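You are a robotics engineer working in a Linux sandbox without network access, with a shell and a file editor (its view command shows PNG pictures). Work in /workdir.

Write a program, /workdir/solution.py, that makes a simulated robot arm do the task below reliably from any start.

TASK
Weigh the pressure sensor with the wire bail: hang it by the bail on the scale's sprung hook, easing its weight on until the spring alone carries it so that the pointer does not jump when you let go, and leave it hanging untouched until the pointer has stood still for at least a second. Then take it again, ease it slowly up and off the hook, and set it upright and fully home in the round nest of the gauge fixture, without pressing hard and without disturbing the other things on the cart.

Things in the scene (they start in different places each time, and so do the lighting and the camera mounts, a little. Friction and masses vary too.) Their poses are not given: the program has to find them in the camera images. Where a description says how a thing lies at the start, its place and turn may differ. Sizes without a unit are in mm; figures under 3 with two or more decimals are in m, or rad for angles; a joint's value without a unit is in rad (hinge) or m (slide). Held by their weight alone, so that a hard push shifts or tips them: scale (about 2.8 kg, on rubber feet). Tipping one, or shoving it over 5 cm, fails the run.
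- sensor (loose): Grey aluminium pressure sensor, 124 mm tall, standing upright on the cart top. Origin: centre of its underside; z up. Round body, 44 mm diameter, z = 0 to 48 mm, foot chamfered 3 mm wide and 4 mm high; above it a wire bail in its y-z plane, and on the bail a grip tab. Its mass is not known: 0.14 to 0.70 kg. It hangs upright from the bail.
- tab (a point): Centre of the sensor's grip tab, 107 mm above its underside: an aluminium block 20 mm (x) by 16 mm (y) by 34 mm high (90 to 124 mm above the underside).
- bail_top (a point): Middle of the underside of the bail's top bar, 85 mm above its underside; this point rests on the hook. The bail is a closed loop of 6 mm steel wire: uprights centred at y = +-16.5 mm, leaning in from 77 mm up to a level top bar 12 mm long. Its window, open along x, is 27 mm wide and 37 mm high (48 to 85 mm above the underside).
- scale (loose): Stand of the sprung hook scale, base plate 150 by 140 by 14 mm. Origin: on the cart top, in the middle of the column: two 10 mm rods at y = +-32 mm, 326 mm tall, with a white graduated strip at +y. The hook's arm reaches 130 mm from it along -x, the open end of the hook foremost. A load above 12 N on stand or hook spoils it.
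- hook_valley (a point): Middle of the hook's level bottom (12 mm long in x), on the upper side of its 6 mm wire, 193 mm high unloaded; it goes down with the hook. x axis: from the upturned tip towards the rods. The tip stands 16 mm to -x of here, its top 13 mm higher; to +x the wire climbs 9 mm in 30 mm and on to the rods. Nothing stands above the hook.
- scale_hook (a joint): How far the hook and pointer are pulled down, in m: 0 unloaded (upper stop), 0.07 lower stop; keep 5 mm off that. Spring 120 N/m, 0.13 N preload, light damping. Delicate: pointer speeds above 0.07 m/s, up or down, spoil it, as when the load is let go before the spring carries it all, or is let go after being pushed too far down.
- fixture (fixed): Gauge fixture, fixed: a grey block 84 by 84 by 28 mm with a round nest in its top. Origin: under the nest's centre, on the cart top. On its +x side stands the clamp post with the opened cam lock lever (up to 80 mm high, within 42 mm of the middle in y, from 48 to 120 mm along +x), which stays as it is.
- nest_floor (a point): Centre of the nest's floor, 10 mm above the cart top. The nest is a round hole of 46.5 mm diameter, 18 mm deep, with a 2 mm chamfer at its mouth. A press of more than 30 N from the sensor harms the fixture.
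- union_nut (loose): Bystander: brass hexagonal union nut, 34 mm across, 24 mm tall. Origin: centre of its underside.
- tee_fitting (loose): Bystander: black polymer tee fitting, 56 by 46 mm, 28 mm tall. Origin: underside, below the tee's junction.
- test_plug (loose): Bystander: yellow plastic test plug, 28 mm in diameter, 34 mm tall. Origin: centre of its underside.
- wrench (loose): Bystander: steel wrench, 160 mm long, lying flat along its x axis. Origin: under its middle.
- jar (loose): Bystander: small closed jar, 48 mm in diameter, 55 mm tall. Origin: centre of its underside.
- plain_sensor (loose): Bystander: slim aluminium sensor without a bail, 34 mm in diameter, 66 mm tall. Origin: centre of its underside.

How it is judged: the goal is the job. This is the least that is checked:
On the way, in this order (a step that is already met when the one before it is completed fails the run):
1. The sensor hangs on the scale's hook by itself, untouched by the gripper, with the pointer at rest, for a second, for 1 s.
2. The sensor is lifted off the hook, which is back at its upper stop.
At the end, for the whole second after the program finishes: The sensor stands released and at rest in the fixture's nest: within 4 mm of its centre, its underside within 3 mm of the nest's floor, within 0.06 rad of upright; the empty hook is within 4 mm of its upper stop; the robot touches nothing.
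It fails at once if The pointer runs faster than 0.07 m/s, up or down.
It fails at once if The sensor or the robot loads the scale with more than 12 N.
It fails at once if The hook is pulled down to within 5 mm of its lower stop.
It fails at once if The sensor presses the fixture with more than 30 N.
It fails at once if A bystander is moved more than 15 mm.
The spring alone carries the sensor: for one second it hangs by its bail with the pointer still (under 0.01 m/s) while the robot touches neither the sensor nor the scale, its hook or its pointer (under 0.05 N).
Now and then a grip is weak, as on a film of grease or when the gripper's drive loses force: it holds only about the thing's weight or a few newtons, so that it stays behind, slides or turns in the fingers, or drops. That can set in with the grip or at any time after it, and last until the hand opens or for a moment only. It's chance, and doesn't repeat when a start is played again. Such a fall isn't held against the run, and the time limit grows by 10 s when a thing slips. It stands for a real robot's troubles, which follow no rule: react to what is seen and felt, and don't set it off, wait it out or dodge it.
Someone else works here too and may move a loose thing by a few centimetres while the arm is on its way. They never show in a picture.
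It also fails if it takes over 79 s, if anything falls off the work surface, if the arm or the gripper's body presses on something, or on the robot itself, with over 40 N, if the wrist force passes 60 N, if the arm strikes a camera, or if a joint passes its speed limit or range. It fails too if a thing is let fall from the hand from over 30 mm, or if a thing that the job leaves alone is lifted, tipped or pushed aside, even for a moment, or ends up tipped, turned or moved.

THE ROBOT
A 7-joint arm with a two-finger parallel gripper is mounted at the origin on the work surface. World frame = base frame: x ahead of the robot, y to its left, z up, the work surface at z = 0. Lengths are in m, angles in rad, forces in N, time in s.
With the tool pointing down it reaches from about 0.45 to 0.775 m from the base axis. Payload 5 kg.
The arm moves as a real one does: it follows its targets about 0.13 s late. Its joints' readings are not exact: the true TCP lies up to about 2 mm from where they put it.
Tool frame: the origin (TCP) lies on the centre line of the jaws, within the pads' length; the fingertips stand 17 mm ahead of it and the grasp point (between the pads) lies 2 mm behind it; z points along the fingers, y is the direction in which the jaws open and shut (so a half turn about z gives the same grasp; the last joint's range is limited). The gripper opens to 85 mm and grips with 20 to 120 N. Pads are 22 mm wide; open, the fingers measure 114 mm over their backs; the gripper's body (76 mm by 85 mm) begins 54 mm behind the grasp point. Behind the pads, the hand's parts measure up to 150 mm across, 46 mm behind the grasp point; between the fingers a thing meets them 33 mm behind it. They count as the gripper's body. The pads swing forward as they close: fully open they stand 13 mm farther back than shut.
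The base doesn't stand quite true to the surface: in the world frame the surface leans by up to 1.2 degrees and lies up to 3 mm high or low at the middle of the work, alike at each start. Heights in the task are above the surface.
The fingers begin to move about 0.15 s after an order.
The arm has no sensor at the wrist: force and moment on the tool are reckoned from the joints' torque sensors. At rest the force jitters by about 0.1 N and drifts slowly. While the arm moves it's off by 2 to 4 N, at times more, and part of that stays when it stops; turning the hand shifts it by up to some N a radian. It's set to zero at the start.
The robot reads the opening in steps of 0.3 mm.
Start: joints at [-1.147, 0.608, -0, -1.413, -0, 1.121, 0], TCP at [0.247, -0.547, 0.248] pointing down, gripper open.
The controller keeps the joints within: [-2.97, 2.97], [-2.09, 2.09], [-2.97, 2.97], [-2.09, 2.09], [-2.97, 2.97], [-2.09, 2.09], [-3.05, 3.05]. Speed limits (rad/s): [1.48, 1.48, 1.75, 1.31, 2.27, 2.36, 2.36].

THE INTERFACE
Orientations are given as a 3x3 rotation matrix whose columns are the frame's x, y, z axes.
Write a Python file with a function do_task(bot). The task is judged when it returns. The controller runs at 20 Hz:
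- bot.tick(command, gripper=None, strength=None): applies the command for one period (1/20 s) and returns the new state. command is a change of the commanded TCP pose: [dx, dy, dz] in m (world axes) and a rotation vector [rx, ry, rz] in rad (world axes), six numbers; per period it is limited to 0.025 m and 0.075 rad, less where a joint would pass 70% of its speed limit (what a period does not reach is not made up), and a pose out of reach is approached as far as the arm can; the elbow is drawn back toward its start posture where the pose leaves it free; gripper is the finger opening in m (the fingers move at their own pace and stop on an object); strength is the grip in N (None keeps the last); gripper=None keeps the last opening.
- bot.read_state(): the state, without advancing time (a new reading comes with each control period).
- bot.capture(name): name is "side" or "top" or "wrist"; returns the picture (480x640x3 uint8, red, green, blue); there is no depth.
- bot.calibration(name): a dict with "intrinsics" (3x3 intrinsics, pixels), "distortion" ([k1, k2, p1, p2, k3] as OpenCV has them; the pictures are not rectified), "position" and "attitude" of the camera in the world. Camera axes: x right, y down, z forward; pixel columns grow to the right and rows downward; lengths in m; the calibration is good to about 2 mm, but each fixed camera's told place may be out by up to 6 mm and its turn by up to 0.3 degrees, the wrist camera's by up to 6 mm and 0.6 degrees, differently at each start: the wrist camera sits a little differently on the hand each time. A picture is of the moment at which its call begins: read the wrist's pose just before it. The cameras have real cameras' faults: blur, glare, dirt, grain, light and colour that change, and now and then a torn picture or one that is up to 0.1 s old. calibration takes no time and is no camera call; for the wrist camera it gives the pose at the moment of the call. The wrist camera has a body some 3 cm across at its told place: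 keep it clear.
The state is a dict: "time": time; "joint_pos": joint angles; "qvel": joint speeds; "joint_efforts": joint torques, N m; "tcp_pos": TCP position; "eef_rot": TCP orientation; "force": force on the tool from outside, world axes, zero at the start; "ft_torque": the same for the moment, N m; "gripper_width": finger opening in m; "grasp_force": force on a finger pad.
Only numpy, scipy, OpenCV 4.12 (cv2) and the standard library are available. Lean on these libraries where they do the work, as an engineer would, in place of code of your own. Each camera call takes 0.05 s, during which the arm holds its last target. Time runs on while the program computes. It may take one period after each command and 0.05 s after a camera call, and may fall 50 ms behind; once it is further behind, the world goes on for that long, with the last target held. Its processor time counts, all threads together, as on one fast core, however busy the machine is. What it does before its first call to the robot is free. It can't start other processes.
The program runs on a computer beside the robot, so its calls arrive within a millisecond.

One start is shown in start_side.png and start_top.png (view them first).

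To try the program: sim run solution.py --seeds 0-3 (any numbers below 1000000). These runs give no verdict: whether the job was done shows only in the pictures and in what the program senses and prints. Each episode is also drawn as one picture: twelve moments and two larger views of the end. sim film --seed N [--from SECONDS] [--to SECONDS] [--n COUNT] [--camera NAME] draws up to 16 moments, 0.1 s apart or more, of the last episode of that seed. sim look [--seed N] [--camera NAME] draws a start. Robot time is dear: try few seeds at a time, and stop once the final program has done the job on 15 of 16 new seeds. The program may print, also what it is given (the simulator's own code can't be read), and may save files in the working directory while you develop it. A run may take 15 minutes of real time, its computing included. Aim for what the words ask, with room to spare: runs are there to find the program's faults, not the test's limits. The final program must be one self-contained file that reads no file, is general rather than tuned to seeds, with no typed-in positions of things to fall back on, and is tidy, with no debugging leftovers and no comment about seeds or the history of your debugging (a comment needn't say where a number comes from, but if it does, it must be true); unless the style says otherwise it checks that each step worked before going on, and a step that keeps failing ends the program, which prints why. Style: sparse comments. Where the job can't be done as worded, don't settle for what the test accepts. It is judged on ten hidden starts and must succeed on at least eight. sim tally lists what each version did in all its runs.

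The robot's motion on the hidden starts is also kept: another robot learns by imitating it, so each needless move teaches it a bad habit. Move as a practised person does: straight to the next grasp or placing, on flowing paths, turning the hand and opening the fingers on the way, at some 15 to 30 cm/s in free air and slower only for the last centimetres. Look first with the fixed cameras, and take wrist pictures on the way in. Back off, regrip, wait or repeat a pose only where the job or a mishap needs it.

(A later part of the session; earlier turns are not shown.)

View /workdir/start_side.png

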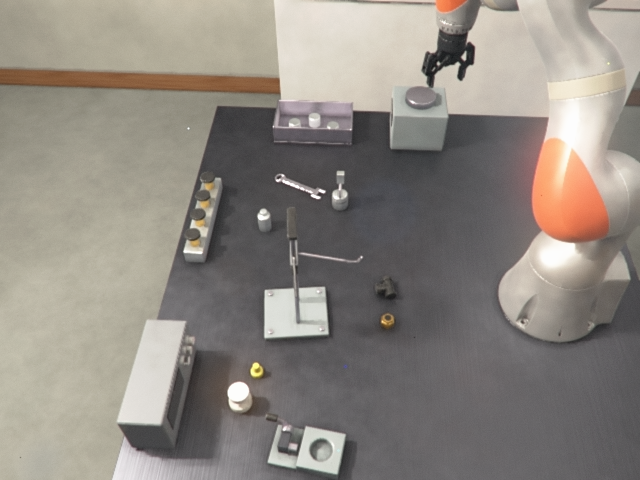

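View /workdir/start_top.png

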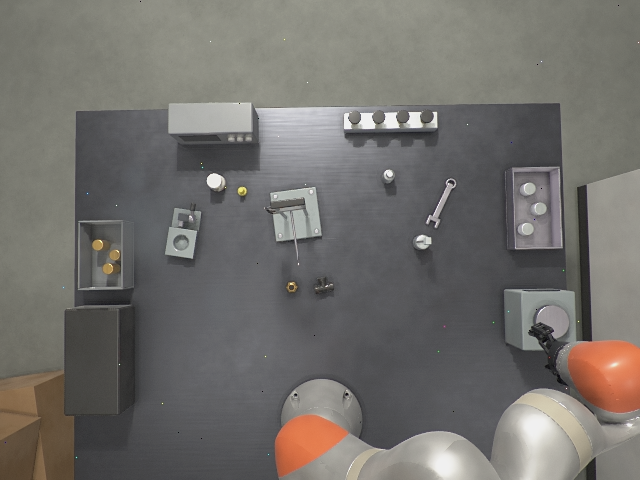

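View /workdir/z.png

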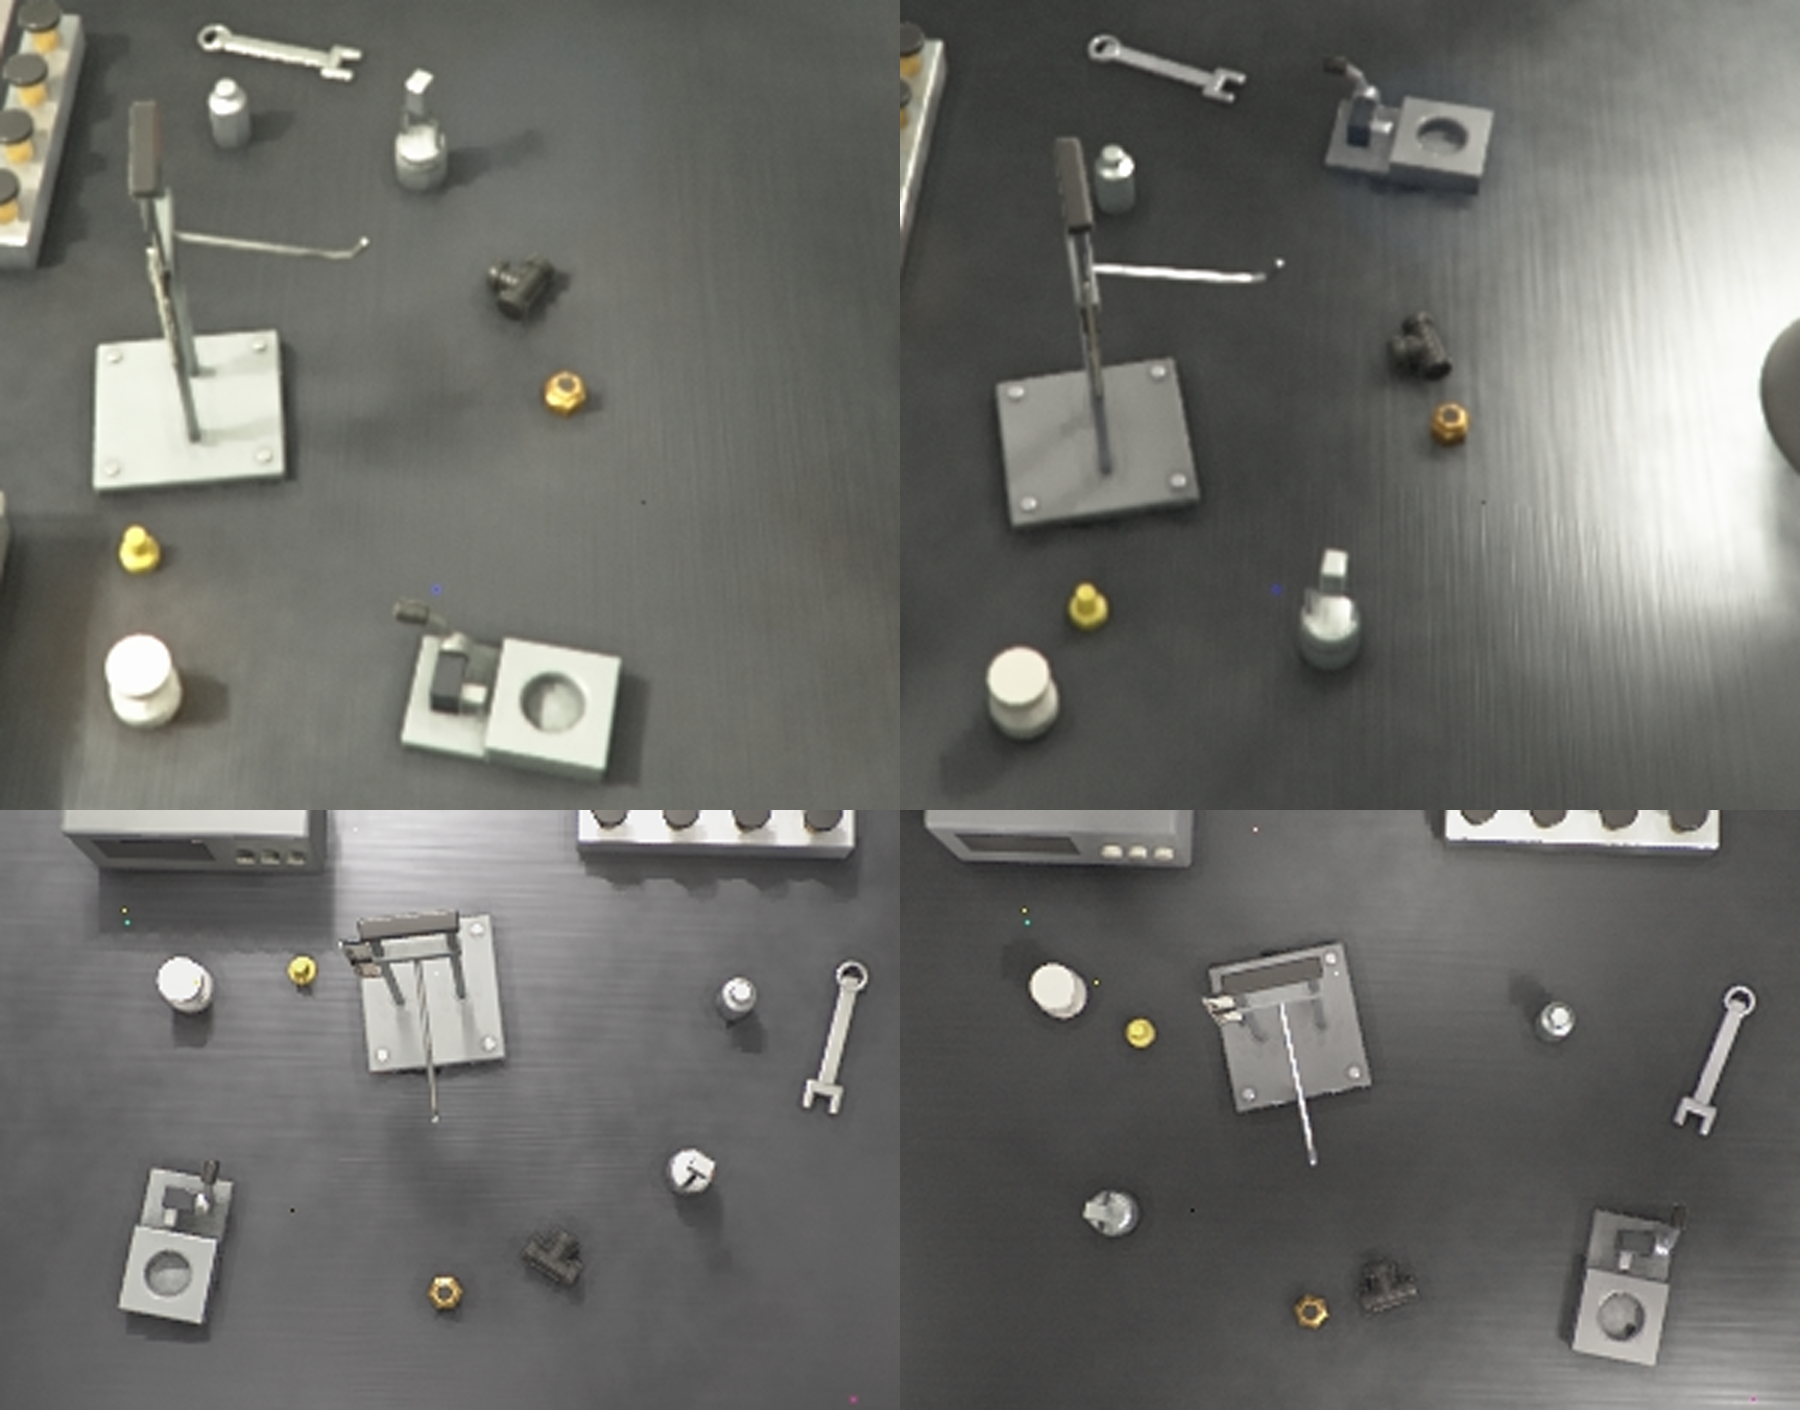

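```bash
cd /workdir; cat > util.py <<'E'
import numpy as np,cv2,pickle
def back(c,uv,z):
    n=cv2.undistortPoints(np.array([[uv]],float),c['intrinsics'],c['distortion'])[0,0]
    d=c['attitude']@[n[0],n[1],1];return c['position']+d*(z-c['position'][2])/d[2]
E
python3 -c "
from util import *
d=pickle.load(open('data/s7.pkl','rb'));t=d['top'][0];s=d['side'][0]
T=lambda x,y,z:back(t,(160+x/3-.33,130+(y-810)/3-.33),z).round(4)
S=lambda x,y,z:back(s,(200+x/3-.33,170+y/3-.33),z).round(4)
print('sensor',T(690,1170,.048),S(420,148,.048),S(419,80,.124))
print('nest',T(168,1273,.028),S(552,701,.028))
print('tip',T(435,1118,.206),S(364,243,.206))
print('plate',S(97,345,.014),S(276,331,.014),S(285,473,.014),S(94,488,.014),'rods',S(195,440,.014),S(195,372,.014))
"
cat > ex1.py <<'E'
import numpy as np, cv2, pickle
from scipy.spatial.transform import Rotation as Ro
def down(y): c,s=np.cos(y),np.sin(y); return np.array([[c,s,0],[s,-c,0],[0,0,-1.]])
class A:
    def __init__(s,bot):
        s.b=bot;s.s=bot.read_state();s.p=s.s['tcp_pos'].copy();R=s.s['eef_rot'];s.y=np.arctan2(R[1,0],R[0,0]);s.log=[];s.pics=[];s.g=None
    def t(s,p=None,y=None,g=None,st=None):
        p=s.p if p is None else p; y=s.y if y is None else y
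        s.s=s.b.tick(list(p-s.p)+[0,0,y-s.y],g,st);s.p=np.array(p,float);s.y=y
        if g is not None:s.g=g
        s.log.append(dict(s.s,cmd=s.p.copy(),g=s.g))
    def go(s,p,y=None,T=1.5,lin=False):
        p0,y0=s.p.copy(),s.y;y=y0 if y is None else y;n=int(T*20)
        for i in range(1,n+1):
            u=i/n;u=u if lin else u*u*(3-2*u);s.t(p0+(np.array(p)-p0)*u,y0+(y-y0)*u)
    def w(s,T):
        for i in range(int(T*20)):s.t()
    def pic(s,n='wrist'):
        st=s.b.read_state();c=s.b.calibration(n);s.pics.append((n,st,c,s.b.capture(n)))
    def save(s,f):pickle.dump((s.log,s.pics),open(f,'wb'))
E

```

```text
sensor [ 0.5362 -0.1993  0.048 ] [ 0.5354 -0.1868  0.048 ] [ 0.5363 -0.1956  0.124 ]
nest [0.4196 0.3175 0.028 ] [0.4184 0.3215 0.028 ]
tip [0.5655 0.0452 0.206 ] [0.5647 0.0527 0.206 ]
plate [0.7949 0.0143 0.014 ] [ 0.6476 -0.0065  0.014 ] [0.6272 0.1317 0.014 ] [0.7753 0.152  0.014 ] rods [0.7018 0.1041 0.014 ] [0.71   0.0381 0.014 ]
```

```bash
cd /workdir; cat >> ex1.py <<'E'
def do_task(bot):
    a=A(bot)
    a.go([.50,-.25,.28],-.6,2);a.w(.6);a.pic()
    a.go([.536,-.195,.20],-.6,1);a.w(.6);a.pic()
    a.go([.536,-.195,.155],-.6,1);a.w(1);a.pic()
    a.go([.536,-.195,.25],-.6,1);a.w(1)
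    a.go([.50,0.0,.26],.14,1.5);a.w(.6);a.pic()
    a.go([.53,0.045,.24],.14,1);a.w(.6);a.pic()
    a.go([.50,0.045,.24],.14,.6);a.w(1)
    for v,dz in ((.03,-.03),(.03,-.02),(.01,-.01),(.03,.03),(.03,.01),(.005,-.003),(.05,-.03),(.05,.05)):
        a.go(a.p+[0,0,dz],None,abs(dz)/v,True);a.w(1)
    for g in (.06,.04,.025,.016):
        a.t(g=g);a.w(.8);a.pic()
    a.go([.42,.25,.22],.3,1.5);a.w(.6);a.pic()
    a.go([.42,.32,.15],.3,1);a.w(.6);a.pic()
    a.save('data/ex1.pkl')
E
sim run ex1.py --seeds 7; python3 -c "import matplotlib" ; cat > v.py <<'E'
import pickle,cv2,numpy as np,sys
log,p=pickle.load(open(sys.argv[1],'rb'))
ims=[x[3][:,:,::-1] for x in p]
while len(ims)%3: ims.append(ims[0]*0)
cv2.imwrite('v.png',np.vstack([np.hstack(ims[i:i+3]) for i in range(0,len(ims),3)]))
E
python3 v.py data/ex1.pkl
```

View /workdir/v.png

```text
seed 7: ran (36.6 s)
  peaks (forces smoothed over 0.04 s; joint_speed as a share of its limit): {'wrist_N': 1.09, 'joint_speed': 0.29}
seed 7 drawn, picture: /workdir/pics/film_13_7.png
1 run
Traceback (most recent call last):
  File "<string>", line 1, in <module>
    import matplotlib
ModuleNotFoundError: No module named 'matplotlib'
```

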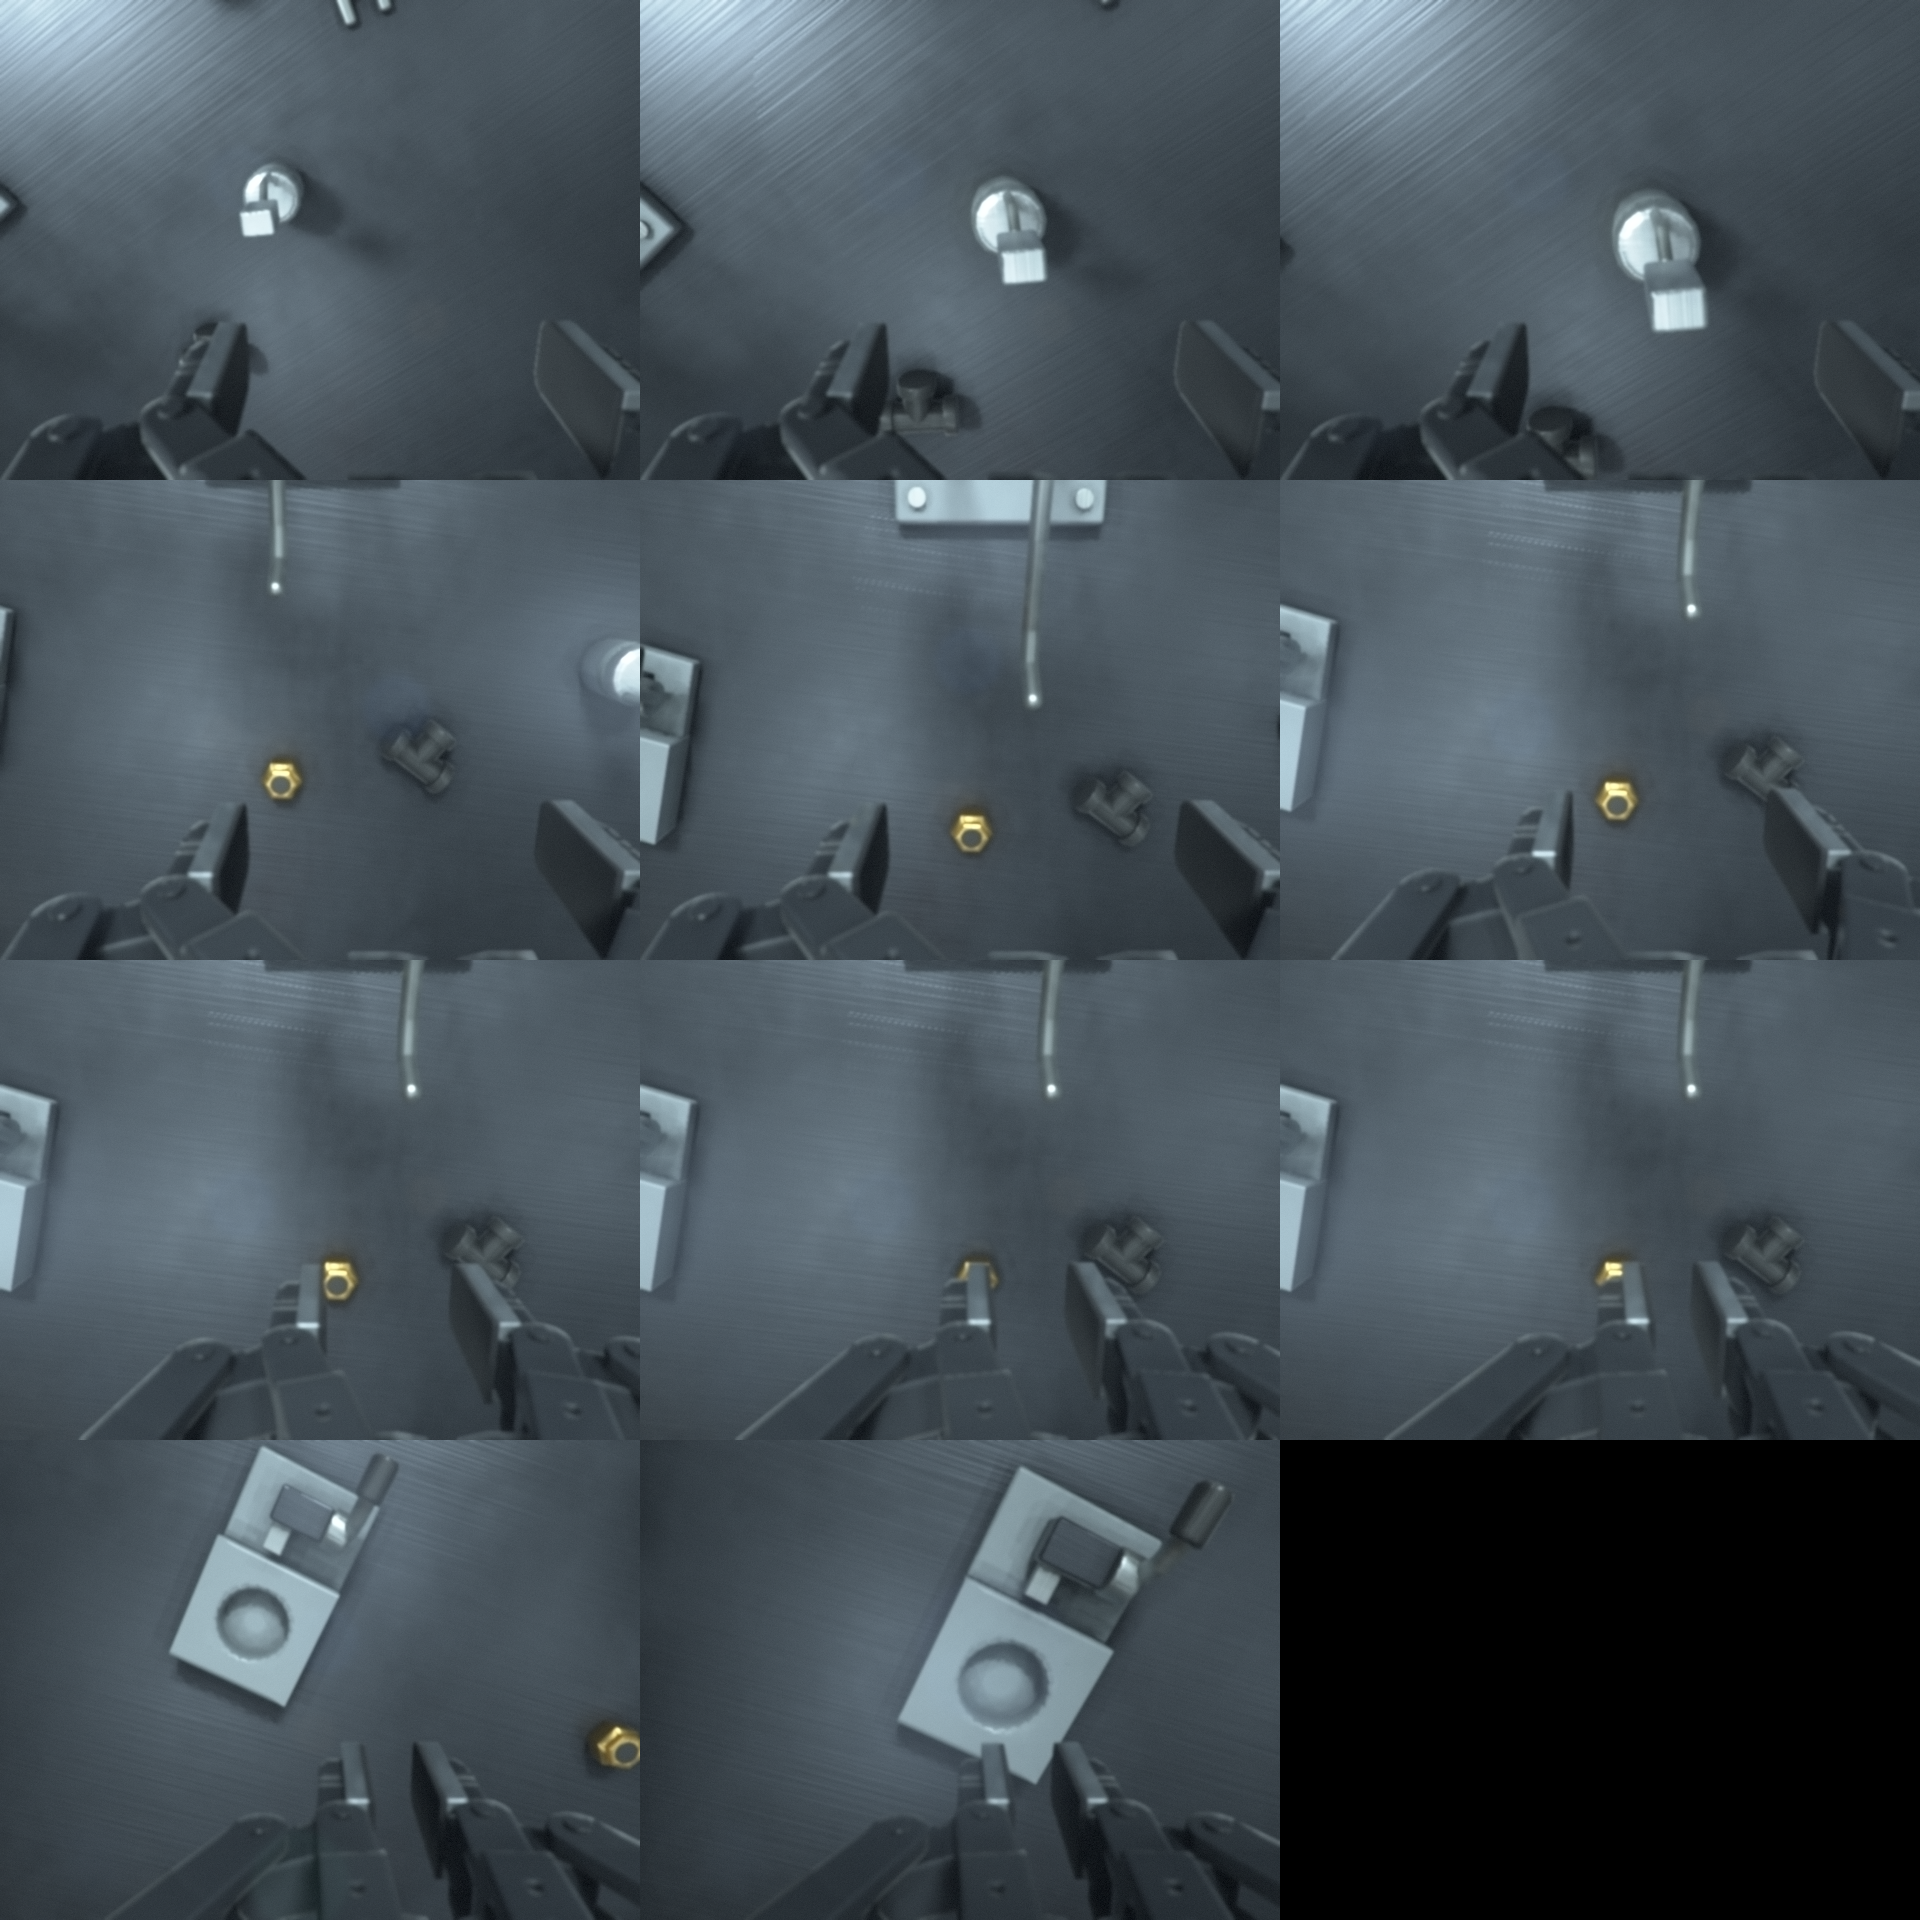

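```bash
cd /workdir; cat >> util.py <<'E'
def plot(panels,f,W=1800,H=300):
    out=[]
    for name,t,Y in panels:
        im=np.full((H,W,3),255,np.uint8);Y=np.array(Y).reshape(len(t),-1);t=np.array(t);lo,hi=np.nanmin(Y),np.nanmax(Y);hi+=1e-9
        X=lambda t_:(60+(t_-t[0])/(t[-1]-t[0])*(W-70));V=lambda y:H-20-(y-lo)/(hi-lo)*(H-40)
        for k in np.arange(np.ceil(t[0]),t[-1],1):
            cv2.line(im,(int(X(k)),0),(int(X(k)),H),(225,)*3);cv2.putText(im,'%d'%k,(int(X(k)),H-4),0,.4,(0,0,0))
        st=10**np.floor(np.log10((hi-lo)/2));st=st*2 if (hi-lo)/st>12 else st
        for y in np.arange(np.ceil(lo/st)*st,hi,st):
            cv2.line(im,(60,int(V(y))),(W,int(V(y))),(225,)*3);cv2.putText(im,'%.3g'%y,(0,int(V(y))),0,.4,(0,0,0))
        for j,c in zip(range(Y.shape[1]),[(0,0,255),(0,160,0),(255,0,0),(0,160,200),(200,0,200),(160,160,0),(0,0,0)]):
            cv2.polylines(im,[np.c_[X(t),V(Y[:,j])].astype(np.int32)],False,c,1,cv2.LINE_AA)
        cv2.putText(im,name,(70,14),0,.5,(0,0,0));out.append(im)
    cv2.imwrite(f,np.vstack(out))
E
cat > pl.py <<'E'
from util import *
import sys
log,p=pickle.load(open(sys.argv[1],'rb'))[:2]
if len(sys.argv)>2: log=[l for l in log if float(sys.argv[2])<l['time']<float(sys.argv[3])]
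g=lambda k:np.array([l[k] for l in log]);t=g('time')
plot([('F',t,g('force')),('M',t,g('ft_torque')),('z',t,g('tcp_pos')[:,2]),('qvel',t,np.clip(g('qvel'),-.3,.3)),('err mm',t,np.clip(1e3*(g('tcp_pos')-g('cmd')),-2,2)),('w, gf',t,np.c_[g('gripper_width')*1e3,g('grasp_force')])],'pl.png',H=260)
E
python3 pl.py data/ex1.pkl
```

View /workdir/pl.png

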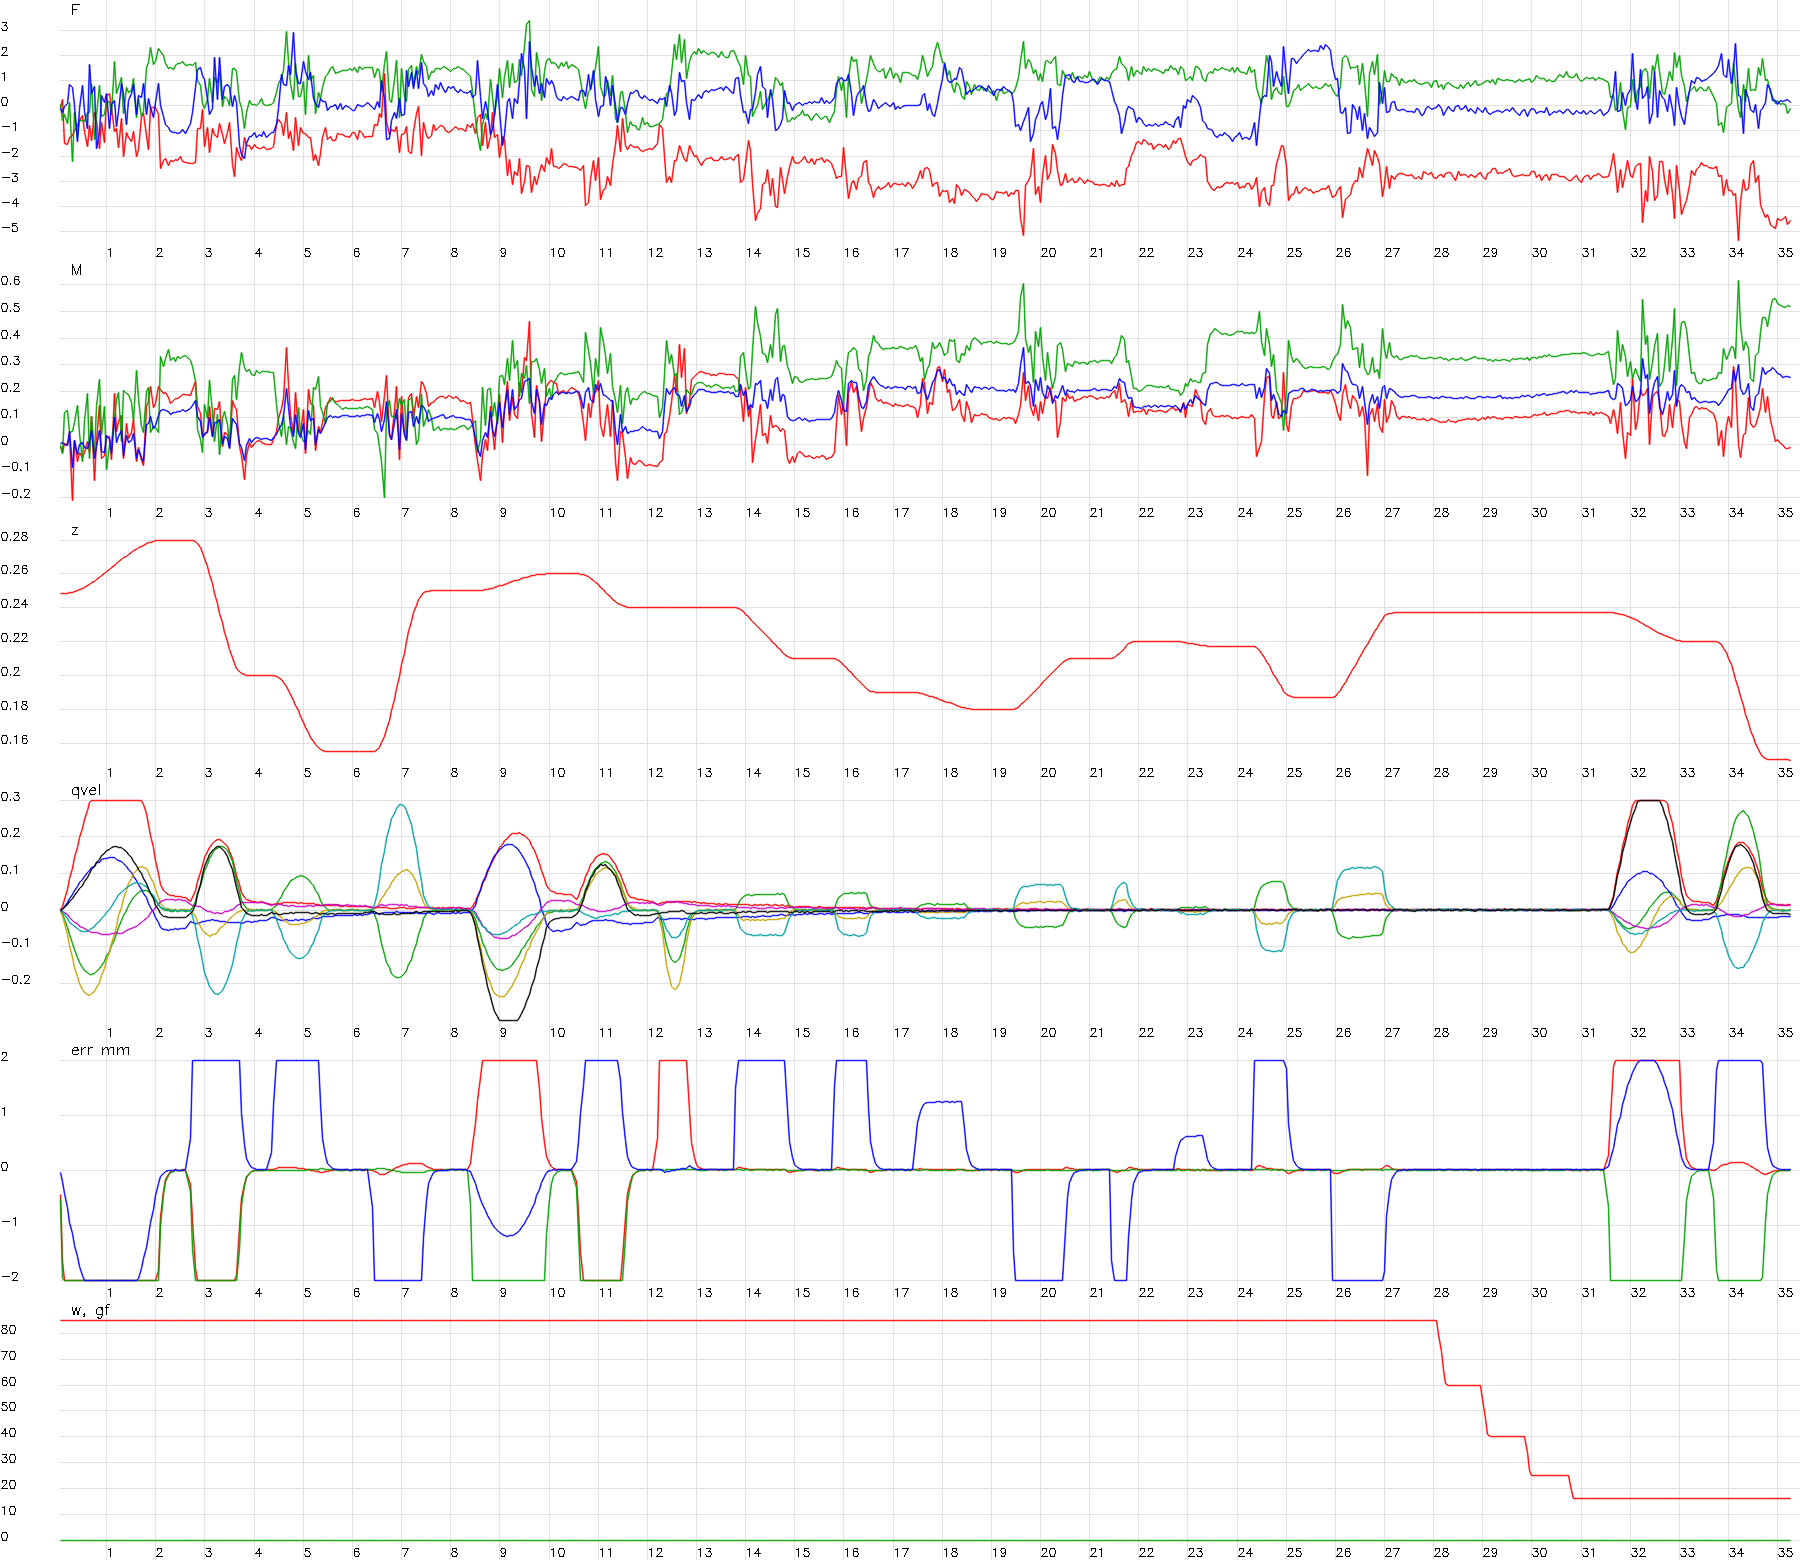

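```bash
cd /workdir; cat >> util.py <<'E'
from scipy.spatial.transform import Rotation as Ro
def chain(q,L=(.36,0,.42,0,.4,0,0)):
    ax=np.array([[0,0,1],[0,1,0],[0,0,1],[0,-1,0],[0,0,1],[0,1,0],[0,0,1.]]);off=[0,.36,0,.42,0,.4,0]
    R=np.eye(3);p=np.zeros(3);o=[]
    for a,d,x in zip(ax,off,q):
        p=p+R[:,2]*d;R=R@Ro.from_rotvec(a*x).as_matrix();o.append((p,R@a,R))
    return o
def jac(q,tcp):
    return np.array([np.r_[np.cross(a,tcp-p),a] for p,a,_ in chain(q)]).T
def greg(q):
    c=chain(q);Y=np.zeros((7,7*3))
    for i,(p,a,_) in enumerate(c):
        for j in range(i,7):
            for k in range(3): Y[i,3*j+k]=a@np.cross(c[j][2][:,k],[0,0,9.81])
    return Y
E
cat > an.py <<'E'
from util import *
log,p=pickle.load(open('data/ex1.pkl','rb'))
g=lambda k:np.array([l[k] for l in log]);t=g('time')
Q=g('joint_pos');T=g('joint_efforts');P=g('tcp_pos')
for i in (0,200,600): c=chain(Q[i])[-1];print(c[2].T@(P[i]-c[0]))
Y=np.array([greg(q) for q in Q]);still=np.abs(g('qvel')).max(1)<.12
th=np.linalg.lstsq(Y[still].reshape(-1,21),T[still].ravel(),rcond=1e-4)[0];print(th.round(3))
r=T-Y@th
W=np.c_[g('force'),g('ft_torque')]
tw=np.array([jac(q,p).T@w for q,p,w in zip(Q,P,W)])
plot([('res%d'%j,t,np.c_[np.clip(r[:,j],-3,3),tw[:,j]]) for j in range(7)],'pl.png',H=230)
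E
python3 an.py
```

View /workdir/pl.png

```text
[1.23220687e-16 3.19227195e-16 2.82400000e-01]
[2.00830007e-16 4.60888978e-16 2.82400000e-01]
[3.64735430e-16 4.74594995e-16 2.82400000e-01]
[ 0.     0.     0.     1.066 -0.     3.325 -1.475 -0.082  3.325  3.344
 -0.082  1.3   -3.604  0.005  1.3   -0.076  0.005  0.023  0.011 -0.101
  0.023]
```

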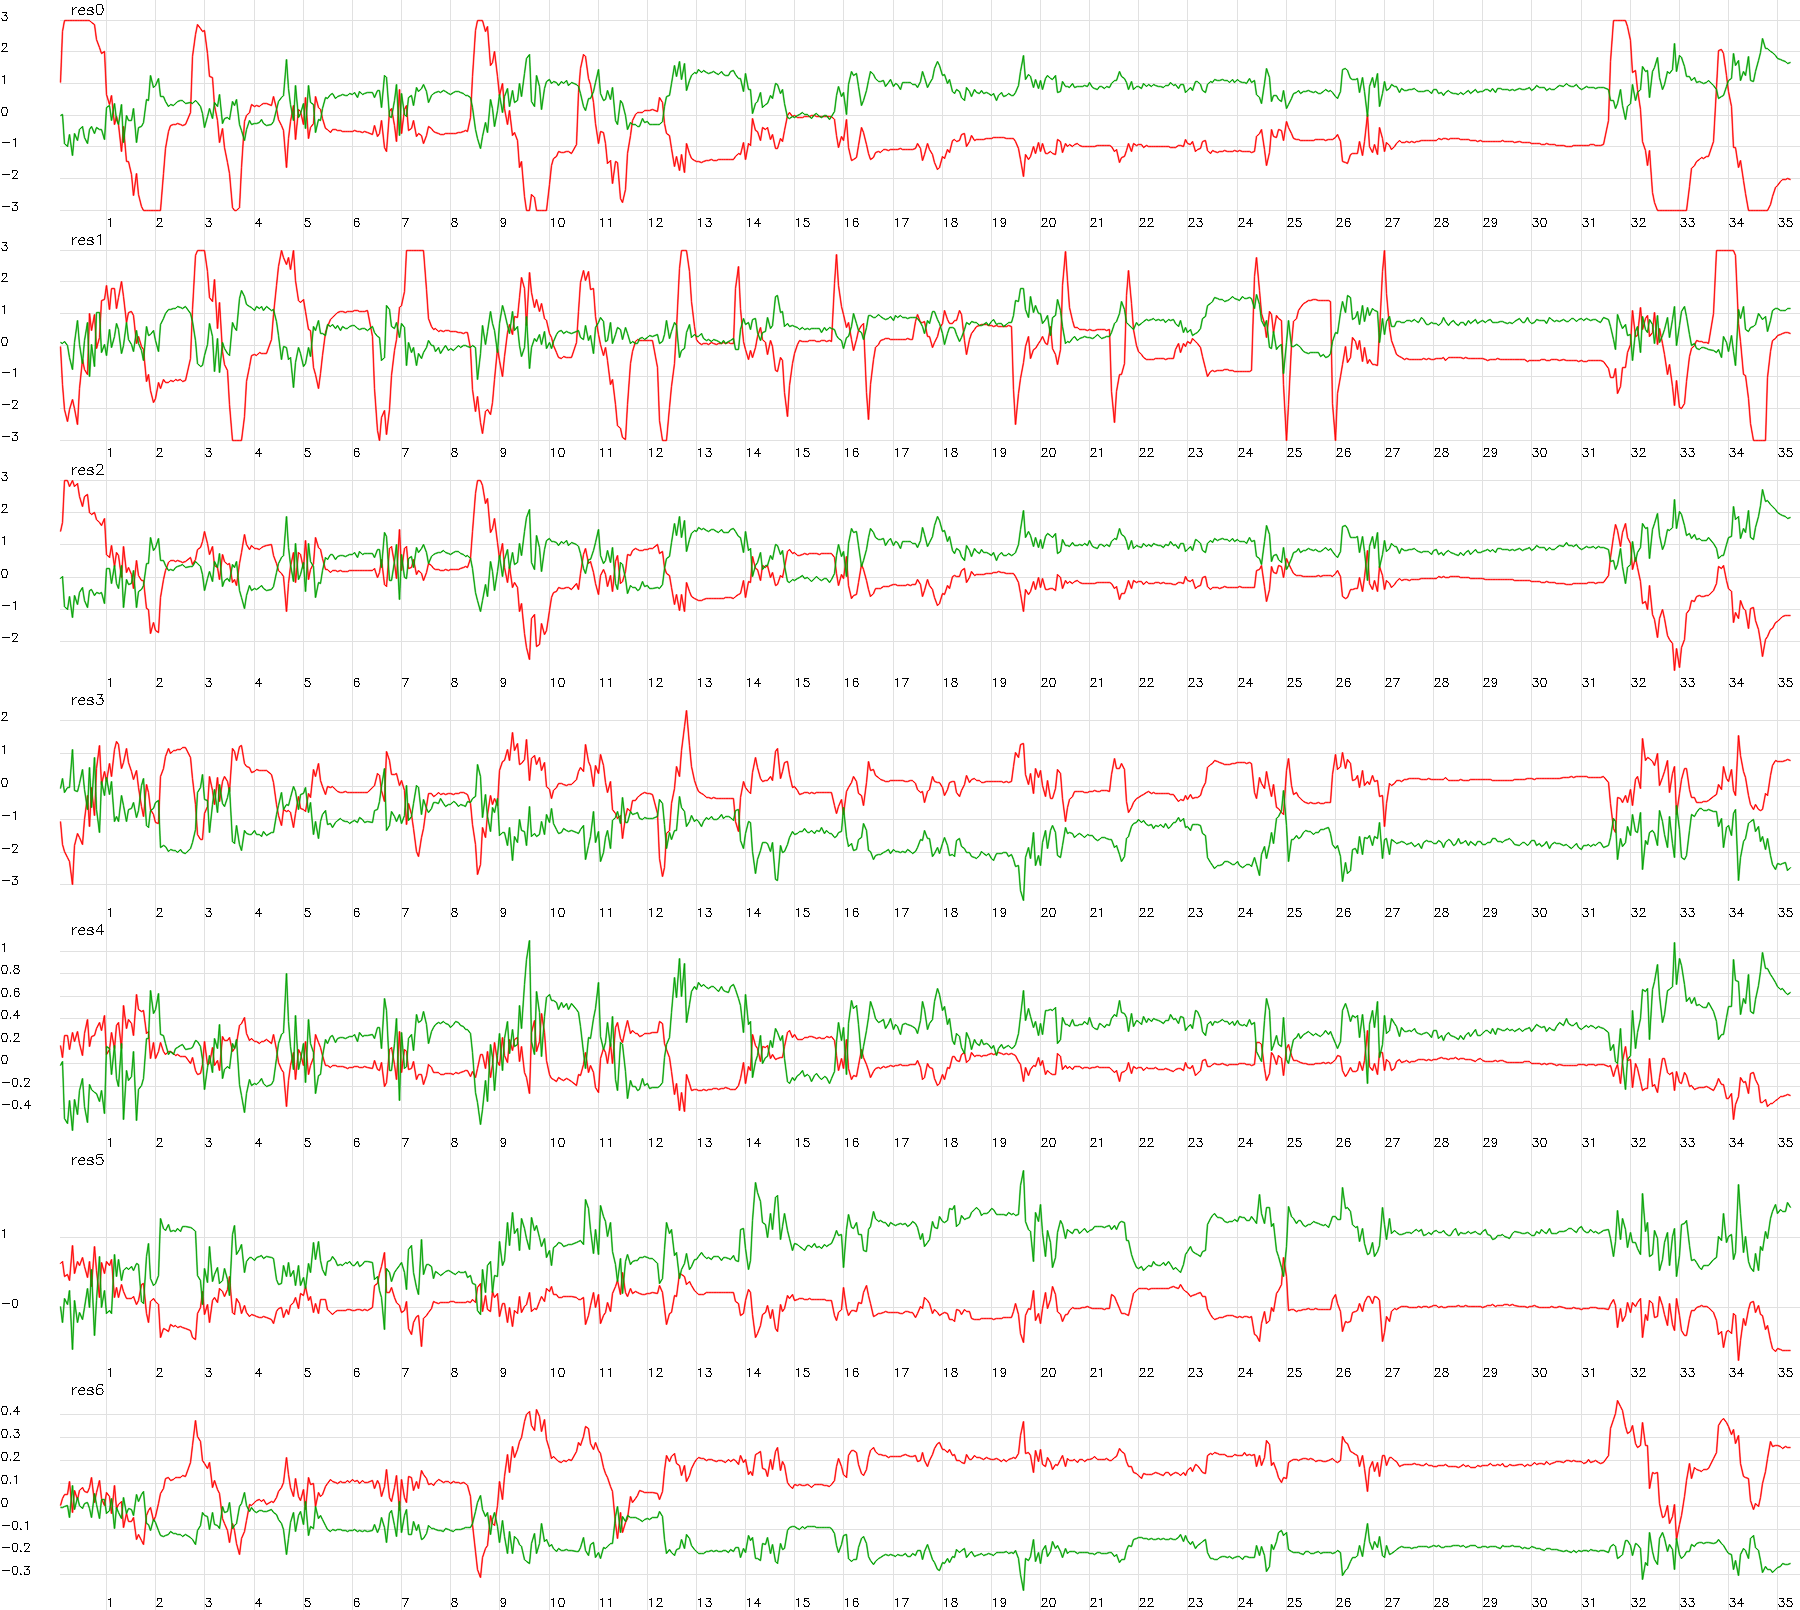

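```bash
cd /workdir; python3 -c "
from util import *
log,p=pickle.load(open('data/ex1.pkl','rb'))
print(back(p[0][2],(257,222),.124),back(p[1][2],(384,266),.124),back(p[2][2],(398,309),.124))
c=p[2][2];a=back(c,(373,331),.124);b=back(c,(425,328),.124);print(b-a,np.arctan2(*(b-a)[1::-1]))
print(back(p[3][2],(276,107),.203),back(p[4][2],(393,219),.203),back(p[5][2],(411,129),.203))
c=p[2][2];R=p[2][1]['eef_rot'];P=p[2][1]['tcp_pos']
for uv in ((245,323),(541,321)): print(R.T@(back(c,uv,P[2]-.004)-P))
c=p[8][2];R=p[8][1]['eef_rot'];P=p[8][1]['tcp_pos']
for uv in ((362,304),(417,302)): print(R.T@(back(c,uv,P[2]-.0165)-P))
"

```

```text
[ 0.53335763 -0.19894226  0.124     ] [ 0.53302013 -0.19932609  0.124     ] [ 0.53361813 -0.1991686   0.124     ]
[-9.42616879e-03 -1.58611805e-02  2.77555756e-17] -2.10700801714194
[0.56196454 0.04761203 0.203     ] [0.56143687 0.04682232 0.203     ] [0.56222897 0.0470206  0.203     ]
[ 0.00853085 -0.04427366  0.00400014]
[0.00916519 0.04224584 0.00399975]
[ 0.00889175 -0.00912184  0.01649994]
[0.00957967 0.00827083 0.01649992]
```

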